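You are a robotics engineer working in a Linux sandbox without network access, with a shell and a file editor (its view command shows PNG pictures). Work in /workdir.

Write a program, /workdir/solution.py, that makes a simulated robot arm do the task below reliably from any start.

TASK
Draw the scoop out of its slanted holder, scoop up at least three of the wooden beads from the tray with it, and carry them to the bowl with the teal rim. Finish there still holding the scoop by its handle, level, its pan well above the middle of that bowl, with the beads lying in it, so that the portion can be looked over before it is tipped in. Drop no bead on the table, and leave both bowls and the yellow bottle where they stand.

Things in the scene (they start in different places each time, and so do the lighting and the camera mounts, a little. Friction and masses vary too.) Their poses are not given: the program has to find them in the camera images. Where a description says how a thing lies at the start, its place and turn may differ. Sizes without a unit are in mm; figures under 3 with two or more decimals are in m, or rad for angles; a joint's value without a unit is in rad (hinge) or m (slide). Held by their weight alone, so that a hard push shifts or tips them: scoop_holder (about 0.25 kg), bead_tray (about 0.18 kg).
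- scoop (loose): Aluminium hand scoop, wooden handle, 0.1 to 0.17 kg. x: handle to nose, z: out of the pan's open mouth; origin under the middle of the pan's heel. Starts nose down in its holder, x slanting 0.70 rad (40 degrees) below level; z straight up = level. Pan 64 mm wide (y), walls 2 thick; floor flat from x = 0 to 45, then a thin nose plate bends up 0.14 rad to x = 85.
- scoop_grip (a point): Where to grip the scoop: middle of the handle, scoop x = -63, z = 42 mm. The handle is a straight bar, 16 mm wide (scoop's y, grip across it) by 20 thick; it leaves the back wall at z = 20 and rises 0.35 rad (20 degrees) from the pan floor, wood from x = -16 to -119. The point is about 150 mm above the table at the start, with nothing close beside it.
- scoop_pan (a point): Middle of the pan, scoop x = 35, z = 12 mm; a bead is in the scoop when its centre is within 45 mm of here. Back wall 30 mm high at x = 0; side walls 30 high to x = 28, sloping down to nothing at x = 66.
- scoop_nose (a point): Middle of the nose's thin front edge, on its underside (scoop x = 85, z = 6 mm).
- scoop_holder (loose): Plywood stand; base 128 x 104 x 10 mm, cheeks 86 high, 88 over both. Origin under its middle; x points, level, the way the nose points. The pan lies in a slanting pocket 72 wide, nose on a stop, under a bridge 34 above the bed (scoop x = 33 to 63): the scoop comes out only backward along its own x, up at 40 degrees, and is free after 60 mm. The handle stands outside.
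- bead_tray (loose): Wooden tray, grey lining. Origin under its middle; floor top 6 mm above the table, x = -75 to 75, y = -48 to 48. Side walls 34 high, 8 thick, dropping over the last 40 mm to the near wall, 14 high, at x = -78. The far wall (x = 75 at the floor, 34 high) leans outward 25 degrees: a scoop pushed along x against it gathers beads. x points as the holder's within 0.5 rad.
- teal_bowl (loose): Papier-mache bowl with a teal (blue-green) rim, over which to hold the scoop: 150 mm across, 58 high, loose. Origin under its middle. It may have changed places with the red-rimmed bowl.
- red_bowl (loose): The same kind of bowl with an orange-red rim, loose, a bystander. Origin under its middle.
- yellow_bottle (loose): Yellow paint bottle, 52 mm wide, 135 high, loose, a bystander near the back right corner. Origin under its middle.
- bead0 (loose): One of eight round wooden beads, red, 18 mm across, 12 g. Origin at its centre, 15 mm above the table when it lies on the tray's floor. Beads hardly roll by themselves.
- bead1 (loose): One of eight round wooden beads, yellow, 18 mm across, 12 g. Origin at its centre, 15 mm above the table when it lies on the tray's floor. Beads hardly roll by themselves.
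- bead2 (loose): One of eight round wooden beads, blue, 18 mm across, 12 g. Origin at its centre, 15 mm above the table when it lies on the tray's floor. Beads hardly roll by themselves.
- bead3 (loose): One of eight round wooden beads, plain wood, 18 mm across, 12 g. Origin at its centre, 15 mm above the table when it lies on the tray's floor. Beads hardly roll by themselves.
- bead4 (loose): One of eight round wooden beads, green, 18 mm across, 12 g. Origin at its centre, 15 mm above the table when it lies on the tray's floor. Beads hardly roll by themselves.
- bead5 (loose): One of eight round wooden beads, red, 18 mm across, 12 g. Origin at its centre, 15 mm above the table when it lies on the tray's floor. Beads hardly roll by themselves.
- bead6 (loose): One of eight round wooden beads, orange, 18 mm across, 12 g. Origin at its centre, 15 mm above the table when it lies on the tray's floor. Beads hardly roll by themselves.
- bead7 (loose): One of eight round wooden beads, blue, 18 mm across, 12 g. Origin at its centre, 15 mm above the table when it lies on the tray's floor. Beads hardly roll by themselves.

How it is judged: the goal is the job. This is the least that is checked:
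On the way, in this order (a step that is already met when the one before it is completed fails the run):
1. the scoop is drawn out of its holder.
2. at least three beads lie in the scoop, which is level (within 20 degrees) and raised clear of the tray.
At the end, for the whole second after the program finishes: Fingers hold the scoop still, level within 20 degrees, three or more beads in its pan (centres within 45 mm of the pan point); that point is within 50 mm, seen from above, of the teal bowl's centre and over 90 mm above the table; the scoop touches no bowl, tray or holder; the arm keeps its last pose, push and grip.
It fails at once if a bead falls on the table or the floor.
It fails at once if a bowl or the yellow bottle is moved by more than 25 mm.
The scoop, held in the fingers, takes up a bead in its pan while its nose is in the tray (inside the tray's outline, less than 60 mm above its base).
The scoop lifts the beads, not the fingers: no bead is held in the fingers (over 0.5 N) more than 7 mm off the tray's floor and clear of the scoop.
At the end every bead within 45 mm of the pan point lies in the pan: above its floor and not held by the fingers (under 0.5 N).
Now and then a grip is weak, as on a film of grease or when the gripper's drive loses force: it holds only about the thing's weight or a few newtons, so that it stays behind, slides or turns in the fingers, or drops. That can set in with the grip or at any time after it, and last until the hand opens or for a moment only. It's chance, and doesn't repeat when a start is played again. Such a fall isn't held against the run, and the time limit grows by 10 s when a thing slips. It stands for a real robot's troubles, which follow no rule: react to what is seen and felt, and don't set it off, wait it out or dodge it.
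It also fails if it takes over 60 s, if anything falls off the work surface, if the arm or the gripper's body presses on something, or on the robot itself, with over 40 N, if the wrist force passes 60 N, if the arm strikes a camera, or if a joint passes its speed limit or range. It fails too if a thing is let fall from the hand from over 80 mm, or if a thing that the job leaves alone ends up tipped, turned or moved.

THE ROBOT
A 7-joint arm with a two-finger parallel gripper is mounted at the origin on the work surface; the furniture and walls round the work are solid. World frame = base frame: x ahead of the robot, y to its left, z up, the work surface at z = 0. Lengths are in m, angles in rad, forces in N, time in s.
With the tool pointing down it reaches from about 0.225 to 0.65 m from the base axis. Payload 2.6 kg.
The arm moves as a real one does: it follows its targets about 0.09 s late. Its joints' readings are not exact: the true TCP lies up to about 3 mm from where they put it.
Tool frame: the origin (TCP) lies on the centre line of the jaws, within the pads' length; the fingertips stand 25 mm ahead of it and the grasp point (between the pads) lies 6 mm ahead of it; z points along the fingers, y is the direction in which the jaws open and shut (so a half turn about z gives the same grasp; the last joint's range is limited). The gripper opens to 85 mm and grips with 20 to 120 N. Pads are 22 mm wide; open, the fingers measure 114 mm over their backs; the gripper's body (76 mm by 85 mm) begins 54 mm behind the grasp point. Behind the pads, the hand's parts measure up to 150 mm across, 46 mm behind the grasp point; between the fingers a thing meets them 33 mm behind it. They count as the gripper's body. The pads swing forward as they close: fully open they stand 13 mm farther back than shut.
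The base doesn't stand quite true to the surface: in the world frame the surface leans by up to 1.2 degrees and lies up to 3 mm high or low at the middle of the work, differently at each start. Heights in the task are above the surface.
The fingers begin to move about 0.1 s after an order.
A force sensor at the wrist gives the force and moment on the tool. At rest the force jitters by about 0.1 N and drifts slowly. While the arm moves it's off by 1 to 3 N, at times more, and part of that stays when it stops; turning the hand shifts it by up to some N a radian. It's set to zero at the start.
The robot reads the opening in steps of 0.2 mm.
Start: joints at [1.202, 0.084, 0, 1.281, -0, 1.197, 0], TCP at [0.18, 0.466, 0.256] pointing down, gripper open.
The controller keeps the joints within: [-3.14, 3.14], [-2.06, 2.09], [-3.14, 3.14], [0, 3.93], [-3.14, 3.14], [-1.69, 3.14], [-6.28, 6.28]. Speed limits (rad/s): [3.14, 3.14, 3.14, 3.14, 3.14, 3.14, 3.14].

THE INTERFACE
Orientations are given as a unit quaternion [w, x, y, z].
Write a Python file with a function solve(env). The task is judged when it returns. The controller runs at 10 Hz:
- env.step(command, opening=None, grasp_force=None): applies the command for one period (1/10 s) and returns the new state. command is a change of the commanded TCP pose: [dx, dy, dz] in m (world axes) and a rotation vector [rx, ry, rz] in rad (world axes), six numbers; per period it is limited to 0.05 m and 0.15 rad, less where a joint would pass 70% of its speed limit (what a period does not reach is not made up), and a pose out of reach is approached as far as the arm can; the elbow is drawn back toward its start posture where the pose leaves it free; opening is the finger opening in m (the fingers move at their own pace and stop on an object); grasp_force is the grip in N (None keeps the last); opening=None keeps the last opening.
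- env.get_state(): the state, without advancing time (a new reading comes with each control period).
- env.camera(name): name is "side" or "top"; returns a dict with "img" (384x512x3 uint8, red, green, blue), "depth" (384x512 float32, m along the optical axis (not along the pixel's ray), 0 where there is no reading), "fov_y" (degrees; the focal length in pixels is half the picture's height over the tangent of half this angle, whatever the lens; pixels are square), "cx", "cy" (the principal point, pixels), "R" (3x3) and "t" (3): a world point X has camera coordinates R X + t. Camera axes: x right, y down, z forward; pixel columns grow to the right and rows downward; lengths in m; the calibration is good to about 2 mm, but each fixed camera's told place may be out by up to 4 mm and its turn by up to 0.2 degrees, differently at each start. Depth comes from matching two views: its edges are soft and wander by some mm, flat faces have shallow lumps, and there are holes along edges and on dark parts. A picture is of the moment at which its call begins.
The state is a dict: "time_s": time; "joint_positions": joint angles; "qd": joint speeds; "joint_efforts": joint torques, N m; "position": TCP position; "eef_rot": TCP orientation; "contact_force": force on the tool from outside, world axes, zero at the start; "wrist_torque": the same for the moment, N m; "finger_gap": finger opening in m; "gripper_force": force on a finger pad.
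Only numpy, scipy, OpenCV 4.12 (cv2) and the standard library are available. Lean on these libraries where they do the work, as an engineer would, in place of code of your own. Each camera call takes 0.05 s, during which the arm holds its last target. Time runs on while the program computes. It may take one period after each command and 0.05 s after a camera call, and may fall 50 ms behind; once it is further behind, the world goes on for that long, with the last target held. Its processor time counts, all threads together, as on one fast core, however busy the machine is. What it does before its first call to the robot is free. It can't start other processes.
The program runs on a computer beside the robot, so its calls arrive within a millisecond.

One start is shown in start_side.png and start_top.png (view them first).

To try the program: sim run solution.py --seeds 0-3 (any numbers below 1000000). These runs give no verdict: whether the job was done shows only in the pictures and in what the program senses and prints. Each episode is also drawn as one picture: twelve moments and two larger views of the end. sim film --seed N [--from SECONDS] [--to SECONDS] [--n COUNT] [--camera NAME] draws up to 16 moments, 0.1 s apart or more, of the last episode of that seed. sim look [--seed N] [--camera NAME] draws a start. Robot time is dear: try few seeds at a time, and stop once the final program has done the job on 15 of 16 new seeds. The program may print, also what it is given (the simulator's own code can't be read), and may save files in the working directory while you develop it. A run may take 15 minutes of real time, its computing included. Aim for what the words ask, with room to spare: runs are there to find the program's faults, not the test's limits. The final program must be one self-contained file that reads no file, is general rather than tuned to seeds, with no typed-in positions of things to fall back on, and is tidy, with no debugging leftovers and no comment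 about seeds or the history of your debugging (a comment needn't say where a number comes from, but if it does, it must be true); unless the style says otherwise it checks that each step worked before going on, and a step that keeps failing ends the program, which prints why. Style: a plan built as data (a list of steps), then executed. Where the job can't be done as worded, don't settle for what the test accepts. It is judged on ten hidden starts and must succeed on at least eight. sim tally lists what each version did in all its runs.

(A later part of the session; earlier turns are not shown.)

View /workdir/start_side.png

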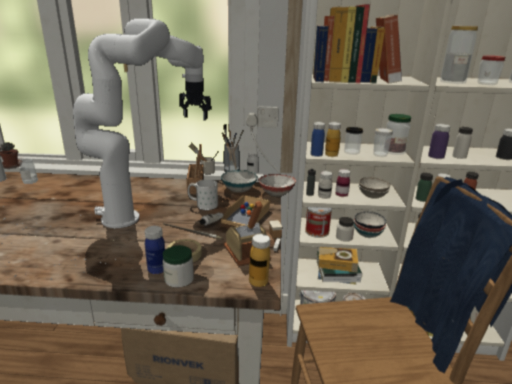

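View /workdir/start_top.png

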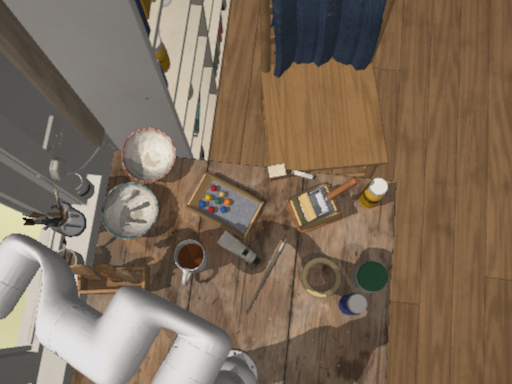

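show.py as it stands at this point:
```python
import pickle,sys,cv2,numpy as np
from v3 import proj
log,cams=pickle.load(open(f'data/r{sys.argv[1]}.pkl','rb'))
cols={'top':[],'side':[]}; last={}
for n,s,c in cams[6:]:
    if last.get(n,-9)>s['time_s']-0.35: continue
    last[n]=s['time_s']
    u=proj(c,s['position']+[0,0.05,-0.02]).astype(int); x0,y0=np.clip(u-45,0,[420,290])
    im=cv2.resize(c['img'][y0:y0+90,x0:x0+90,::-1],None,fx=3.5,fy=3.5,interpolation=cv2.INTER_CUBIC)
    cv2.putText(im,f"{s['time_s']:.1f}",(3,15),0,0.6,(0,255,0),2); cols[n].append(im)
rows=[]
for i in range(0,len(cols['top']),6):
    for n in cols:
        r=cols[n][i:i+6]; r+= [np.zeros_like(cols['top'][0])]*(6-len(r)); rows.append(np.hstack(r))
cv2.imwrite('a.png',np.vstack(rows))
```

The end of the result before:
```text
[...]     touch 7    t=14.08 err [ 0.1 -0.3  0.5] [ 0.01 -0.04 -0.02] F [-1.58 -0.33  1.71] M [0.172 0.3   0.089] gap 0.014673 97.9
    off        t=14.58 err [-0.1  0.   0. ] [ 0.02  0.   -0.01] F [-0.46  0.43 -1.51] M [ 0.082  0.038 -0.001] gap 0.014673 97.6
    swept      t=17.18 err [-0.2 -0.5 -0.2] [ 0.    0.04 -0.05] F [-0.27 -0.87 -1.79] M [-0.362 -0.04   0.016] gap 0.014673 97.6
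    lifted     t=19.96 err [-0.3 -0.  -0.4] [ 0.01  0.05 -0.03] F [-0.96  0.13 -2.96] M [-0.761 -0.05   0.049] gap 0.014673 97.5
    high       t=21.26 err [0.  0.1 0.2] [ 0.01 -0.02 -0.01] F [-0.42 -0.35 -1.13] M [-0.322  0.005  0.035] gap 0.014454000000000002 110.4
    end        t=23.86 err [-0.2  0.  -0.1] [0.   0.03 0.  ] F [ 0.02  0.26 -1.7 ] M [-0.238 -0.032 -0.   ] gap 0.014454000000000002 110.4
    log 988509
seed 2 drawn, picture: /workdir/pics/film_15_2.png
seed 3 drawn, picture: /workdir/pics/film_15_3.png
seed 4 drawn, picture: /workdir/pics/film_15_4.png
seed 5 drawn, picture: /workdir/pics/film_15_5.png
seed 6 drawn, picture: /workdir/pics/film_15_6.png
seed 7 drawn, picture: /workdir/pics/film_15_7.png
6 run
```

```bash
cd /workdir; python3 show.py 988509; sed -i "s/key=.*/key=len(_o.listdir('\/workdir\/data'))/" p_dev.py; sim film --seed 2 --from 17 --to 24 --n 8 --camera top; sim film --seed 6 --from 6 --to 13 --n 12 --camera side; sim tally
```

View /workdir/a.png

View /workdir/pics/film_15_2.png

```text
picture: /workdir/pics/part_0_2.png
picture: /workdir/pics/part_1_6.png
version 1, grab.py: 8 runs, on seeds 0-7; peak wrist force 0 N, highest fall 0 mm, largest shift of a thing to be left alone 0 mm
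version 2, dev.py: 1 runs, on seeds 1; peak wrist force 4 N, highest fall 9 mm, largest shift of a thing to be left alone 0 mm
version 3, dev.py: 6 runs, on seeds 2-7; peak wrist force 7 N, highest fall 35 mm, largest shift of a thing to be left alone 0 mm
The program as it stands hasn't run.
```

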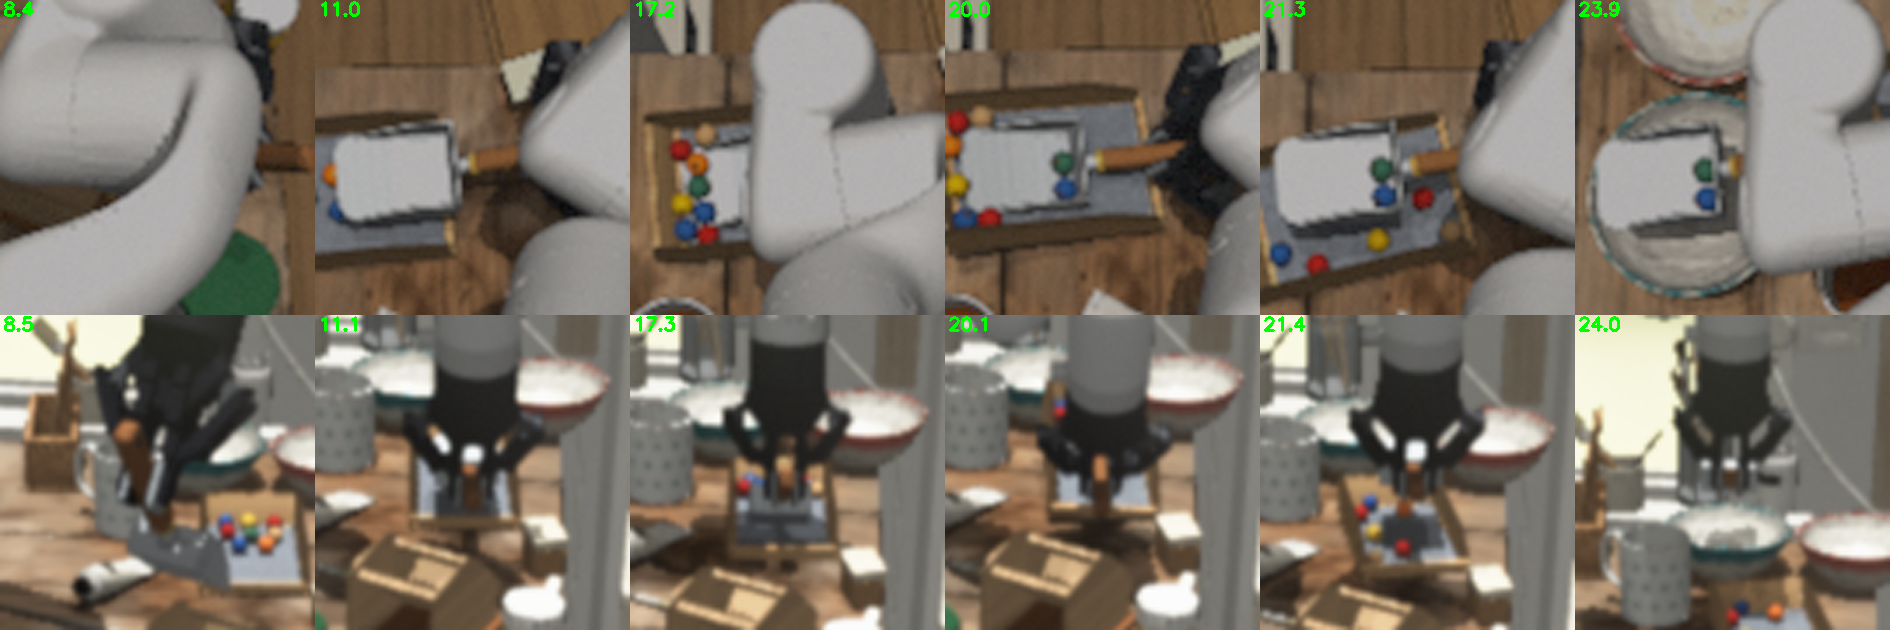

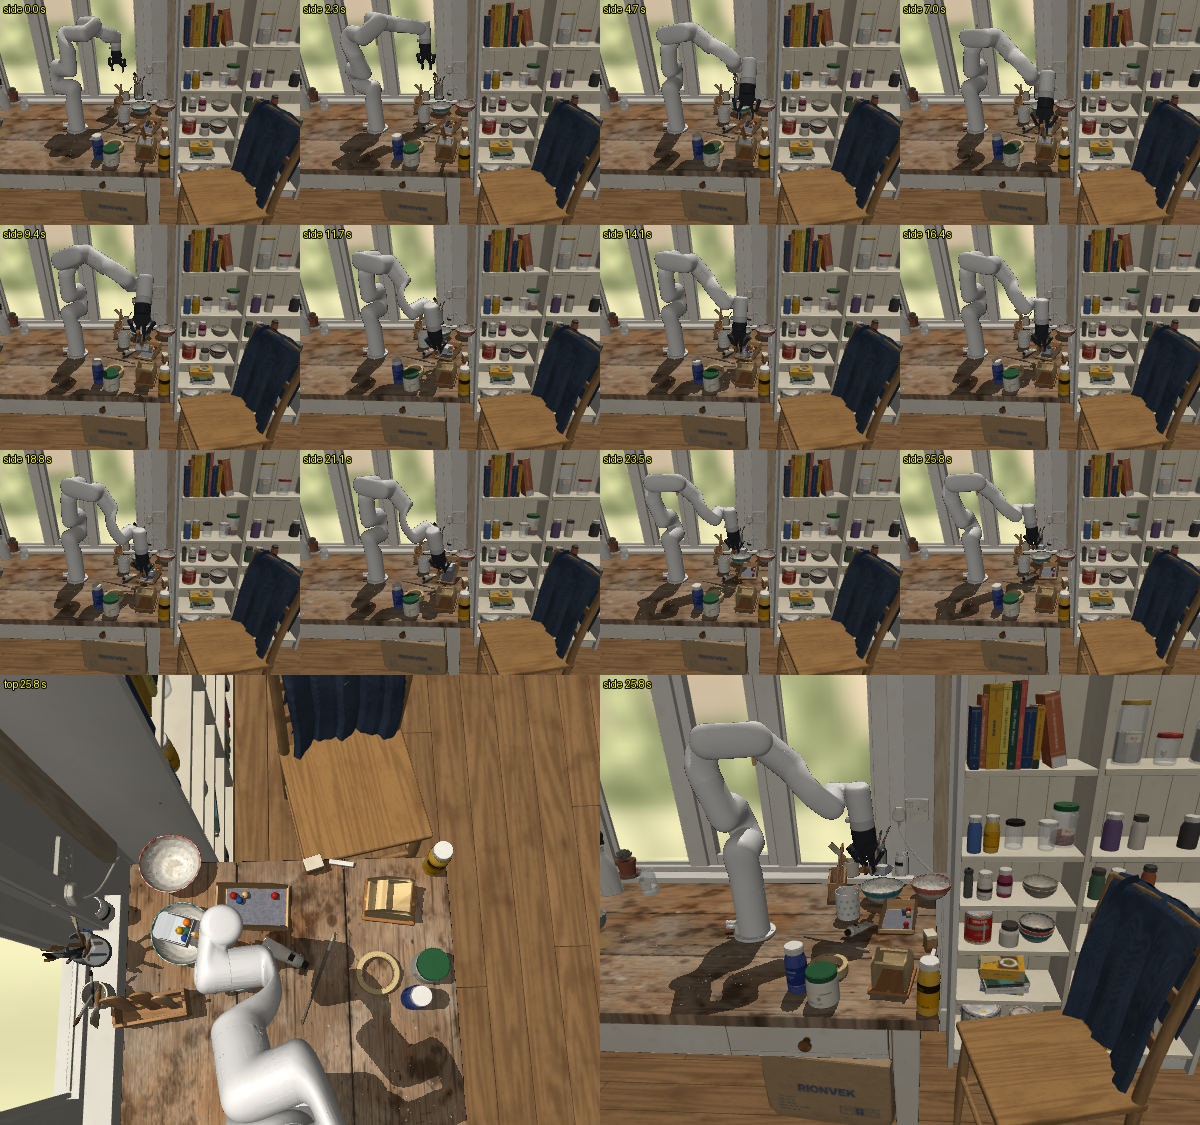

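```bash
cd /workdir; for s in 3 4 5 6; do sim film --seed $s --from 14.5 --to 20.5 --n 4 --camera top; done; python3 - <<'E'
import cv2,glob,numpy as np
for f in sorted(glob.glob('pics/part*')): print(f,cv2.imread(f).shape)
import pickle
log,c=pickle.load(open('data/r988509.pkl','rb'))
for cmd,k,s in log:
    if 13.3<s['time_s']<20.2: print(round(s['time_s'],1),np.round(s['position']*1e3,1),np.round(s['contact_force'],2),np.round(s['wrist_torque'],3),round(s['gripper_force'],1))
E
```

View /workdir/pics/part_1_6.png

```text
picture: /workdir/pics/part_2_3.png
picture: /workdir/pics/part_3_4.png
picture: /workdir/pics/part_4_5.png
picture: /workdir/pics/part_5_6.png
pics/part_0_2.png (900, 1200, 3)
pics/part_1_6.png (675, 1200, 3)
pics/part_2_3.png (900, 1200, 3)
pics/part_3_4.png (900, 1200, 3)
pics/part_4_5.png (900, 1200, 3)
pics/part_5_6.png (900, 1200, 3)
13.4 [467.8 -53.5 108.4] [-0.55  0.23 -1.61] [0.102 0.023 0.008] 97.5
13.5 [467.8 -53.5 107.4] [-0.44  0.37 -1.53] [0.084 0.016 0.002] 97.5
13.6 [467.8 -53.4 106.4] [-0.1   0.4  -1.56] [ 0.107  0.006 -0.002] 97.5
13.7 [467.8 -53.4 105.4] [-0.49  0.35 -1.55] [ 0.081  0.024 -0.014] 97.5
13.8 [467.8 -53.4 104.4] [-0.43  0.45 -1.54] [0.096 0.027 0.   ] 97.5
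13.9 [467.9 -53.5 103.5] [-0.87 -0.36  0.61] [0.038 0.114 0.046] 97.5
14.0 [468.  -53.7 103.1] [-1.41 -0.44  1.89] [0.171 0.269 0.088] 97.9
14.1 [468.1 -53.7 103.1] [-1.58 -0.33  1.71] [0.172 0.3   0.089] 97.9
14.2 [468.  -53.7 103.2] [-1.42  0.04  1.23] [0.232 0.247 0.085] 97.9
14.3 [467.9 -53.5 103.7] [-0.79  1.07 -1.06] [0.21  0.054 0.007] 97.7
14.4 [467.9 -53.4 104.6] [-0.36  0.6  -1.69] [ 0.095  0.005 -0.008] 97.6
14.5 [467.9 -53.4 105.1] [-0.6   0.5  -1.74] [0.094 0.024 0.002] 97.6
14.6 [467.9 -53.4 105.1] [-0.46  0.43 -1.51] [ 0.082  0.038 -0.001] 97.6
14.7 [467.8 -53.3 105.1] [-0.63  0.4  -1.78] [ 0.098  0.014 -0.003] 97.6
14.8 [467.7 -52.7 105. ] [-0.6   0.36 -1.66] [ 0.081  0.027 -0.009] 97.6
14.9 [467.6 -51.2 104.7] [-0.34  0.43 -1.24] [ 0.082  0.029 -0.   ] 97.6
15.0 [467.4 -48.9 104.3] [-0.52 -0.2  -1.25] [ 0.094  0.021 -0.01 ] 97.6
15.1 [467.2 -45.9 103.6] [ 0.04  0.29 -0.7 ] [0.09  0.023 0.002] 97.6
15.2 [466.9 -42.4 102.6] [-0.14  0.75 -1.72] [0.066 0.006 0.004] 97.6
15.3 [466.5 -38.6 101.2] [ 0.06 -0.13 -0.98] [ 0.08  -0.004  0.005] 97.6
15.4 [466.2 -34.4  99.4] [-0.06  0.45 -0.6 ] [ 0.036  0.014 -0.003] 97.6
15.5 [465.9 -30.1  96.8] [-0.53  1.14 -1.52] [0.042 0.013 0.001] 97.6
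15.6 [465.5 -26.   92.8] [-1.19  0.08 -2.32] [ 0.013  0.018 -0.002] 97.6
15.7 [465.1 -22.   88.6] [-0.33  0.49 -2.19] [-0.039  0.015 -0.005] 97.6
15.8 [464.6 -17.7  85.8] [ 0.25 -0.35 -1.76] [-0.05   0.015 -0.01 ] 97.5
15.9 [464.2 -12.8  84.9] [-0.45  0.71 -1.45] [-0.07  -0.005 -0.018] 97.5
16.0 [463.8  -7.6  84.7] [-1.21  0.39 -1.08] [-0.067  0.009 -0.002] 97.5
16.1 [463.4  -2.3  84.5] [-0.78 -0.08 -1.21] [-0.067  0.016 -0.001] 97.5
16.2 [462.9   3.   84.3] [-0.23  0.34 -1.65] [-0.117 -0.008  0.003] 97.5
16.3 [462.5   8.2  84.2] [-0.39  0.57 -2.48] [-0.103 -0.026 -0.013] 97.6
16.4 [462.   13.1  84. ] [-0.27  0.36 -1.8 ] [-0.117 -0.011 -0.007] 97.5
16.5 [461.5  17.8  84. ] [ 0.16  0.18 -0.83] [-0.069  0.02   0.031] 97.5
16.6 [461.1  22.1  83.9] [-0.73  0.29 -1.52] [-0.097 -0.007 -0.007] 97.6
16.7 [460.8  25.8  83.9] [ 0.02  0.56 -1.61] [-0.148  0.026  0.007] 97.6
16.8 [460.4  28.8  83.8] [-0.24 -0.71 -1.98] [-0.335  0.013  0.034] 97.6
16.9 [460.2  30.8  83.8] [ 0.1  -1.26 -1.9 ] [-0.385 -0.017  0.015] 97.6
17.0 [460.1  32.1  83.8] [-0.3  -1.2  -1.79] [-0.385 -0.05   0.   ] 97.6
17.1 [460.1  32.6  83.9] [-0.13 -1.14 -2.07] [-0.392 -0.032  0.002] 97.6
17.2 [460.1  32.6  83.8] [-0.27 -0.87 -1.79] [-0.362 -0.04   0.016] 97.6
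17.5 [460.1  32.5  83.8] [-0.3  -1.23 -2.32] [-0.388 -0.043 -0.002] 97.7
17.6 [460.1  32.4  83.5] [-0.18 -0.46 -2.95] [-0.379 -0.074 -0.005] 97.7
17.7 [460.1  32.2  82.9] [ 0.09 -0.65 -2.84] [-0.363 -0.089 -0.01 ] 97.7
17.8 [460.1  31.7  81.9] [-0.09  0.23 -3.05] [-0.375 -0.081 -0.018] 97.6
17.9 [460.1  31.2  80.6] [-0.66  0.02 -3.87] [-0.394 -0.075 -0.027] 97.6
18.0 [460.1  30.6  79.1] [ 0.62  0.14 -3.2 ] [-0.414 -0.067 -0.018] 97.6
18.1 [460.1  30.   77.4] [ 0.08  0.11 -3.11] [-0.463 -0.054 -0.018] 97.6
18.2 [460.2  29.5  75.6] [-0.52  0.39 -3.49] [-0.478 -0.076 -0.031] 97.6
18.3 [460.3  29.1  73.6] [ 0.32  0.06 -3.25] [-0.533 -0.073 -0.038] 97.6
18.4 [460.4  28.9  71.4] [-1.1   0.2  -3.32] [-0.562 -0.073 -0.035] 97.5
18.5 [460.5  28.8  69. ] [-0.77 -0.08 -3.  ] [-0.592 -0.105 -0.039] 97.5
18.6 [460.6  28.7  66.3] [-1.07 -0.52 -2.36] [-0.7   -0.106 -0.025] 97.5
18.7 [460.7  28.5  63.8] [ 0.18 -0.41 -2.9 ] [-0.779 -0.086 -0.04 ] 97.6
18.8 [460.9  28.   61.3] [-0.37 -1.17 -2.16] [-0.79  -0.096 -0.042] 97.6
18.9 [461.   27.   58.8] [ 0.02 -0.73 -0.96] [-0.802 -0.098 -0.056] 97.6
19.0 [461.1  25.7  57. ] [-0.47 -0.85 -2.65] [-0.821 -0.086 -0.025] 97.6
19.1 [461.2  24.1  56.2] [-0.29 -0.4  -2.89] [-0.752 -0.08  -0.002] 97.5
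19.2 [461.3  22.1  56.2] [ 0.01 -0.09 -2.56] [-0.641 -0.006  0.073] 97.5
19.3 [461.6  19.1  56.5] [-0.64  0.06 -2.39] [-0.682 -0.036  0.068] 97.5
19.4 [462.   15.6  57. ] [-0.5   0.56 -2.94] [-0.729 -0.02   0.036] 97.5
19.5 [462.3  12.2  57.6] [-1.07 -0.13 -3.33] [-0.767 -0.045  0.036] 97.5
19.6 [462.6   9.3  58.3] [-0.8   0.49 -2.81] [-0.761 -0.039  0.046] 97.5
19.7 [462.8   7.   59. ] [-1.06 -0.1  -3.17] [-0.786 -0.043  0.046] 97.5
19.8 [462.9   5.7  59.4] [-0.76 -0.05 -2.59] [-0.74  -0.038  0.06 ] 97.5
19.9 [462.9   5.2  59.6] [-0.67  0.38 -3.  ] [-0.717 -0.049  0.056] 97.5
20.0 [463.    5.2  59.7] [-0.96  0.13 -2.96] [-0.761 -0.05   0.049] 97.5
20.2 [462.9   5.2  60. ] [-0.33  0.43 -2.58] [-0.799 -0.095  0.017] 97.5
```

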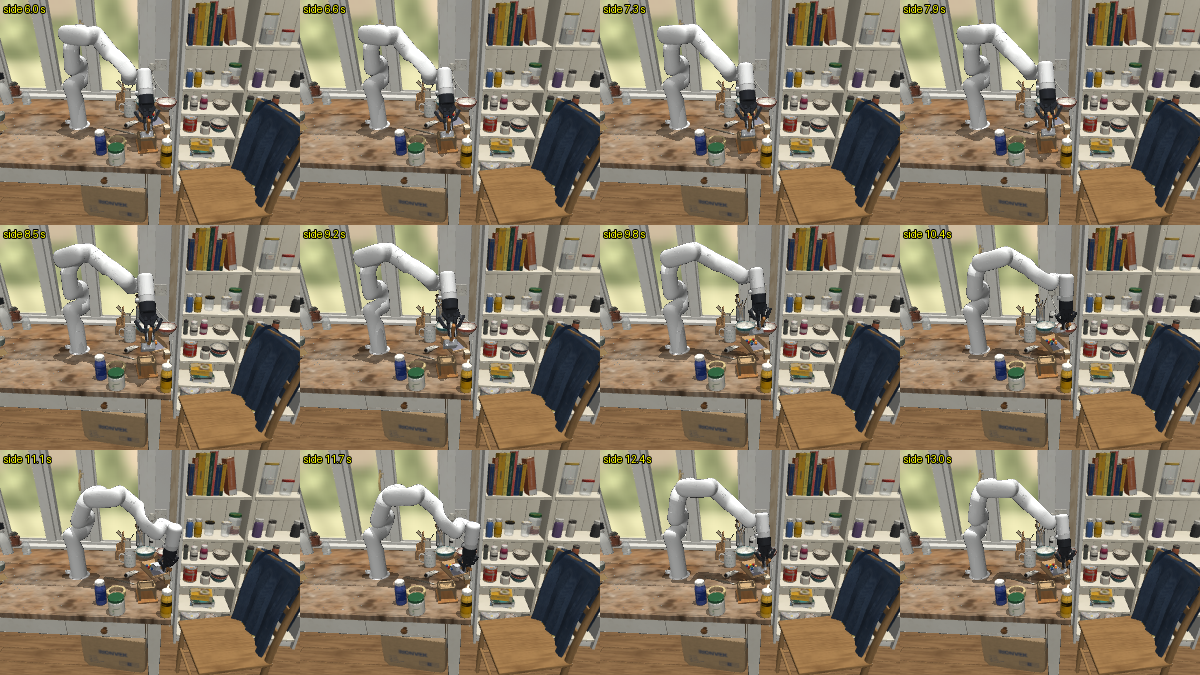

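```bash
cd /workdir; cat > zoom.py <<'E'
import cv2,sys,numpy as np
rows=[]
for f in sys.argv[1:]:
    im=cv2.imread(f); t=[im[r*450:(r+1)*450,c*600:(c+1)*600] for r in (0,1) for c in (0,1)]
    rows.append(np.hstack([cv2.resize(x[180:310,190:330],None,fx=3,fy=3,interpolation=cv2.INTER_CUBIC) for x in t]))
cv2.imwrite('a.png',np.vstack(rows))
E
python3 zoom.py pics/part_[2-5]_*; python3 -c "import mujoco"
```

View /workdir/a.png

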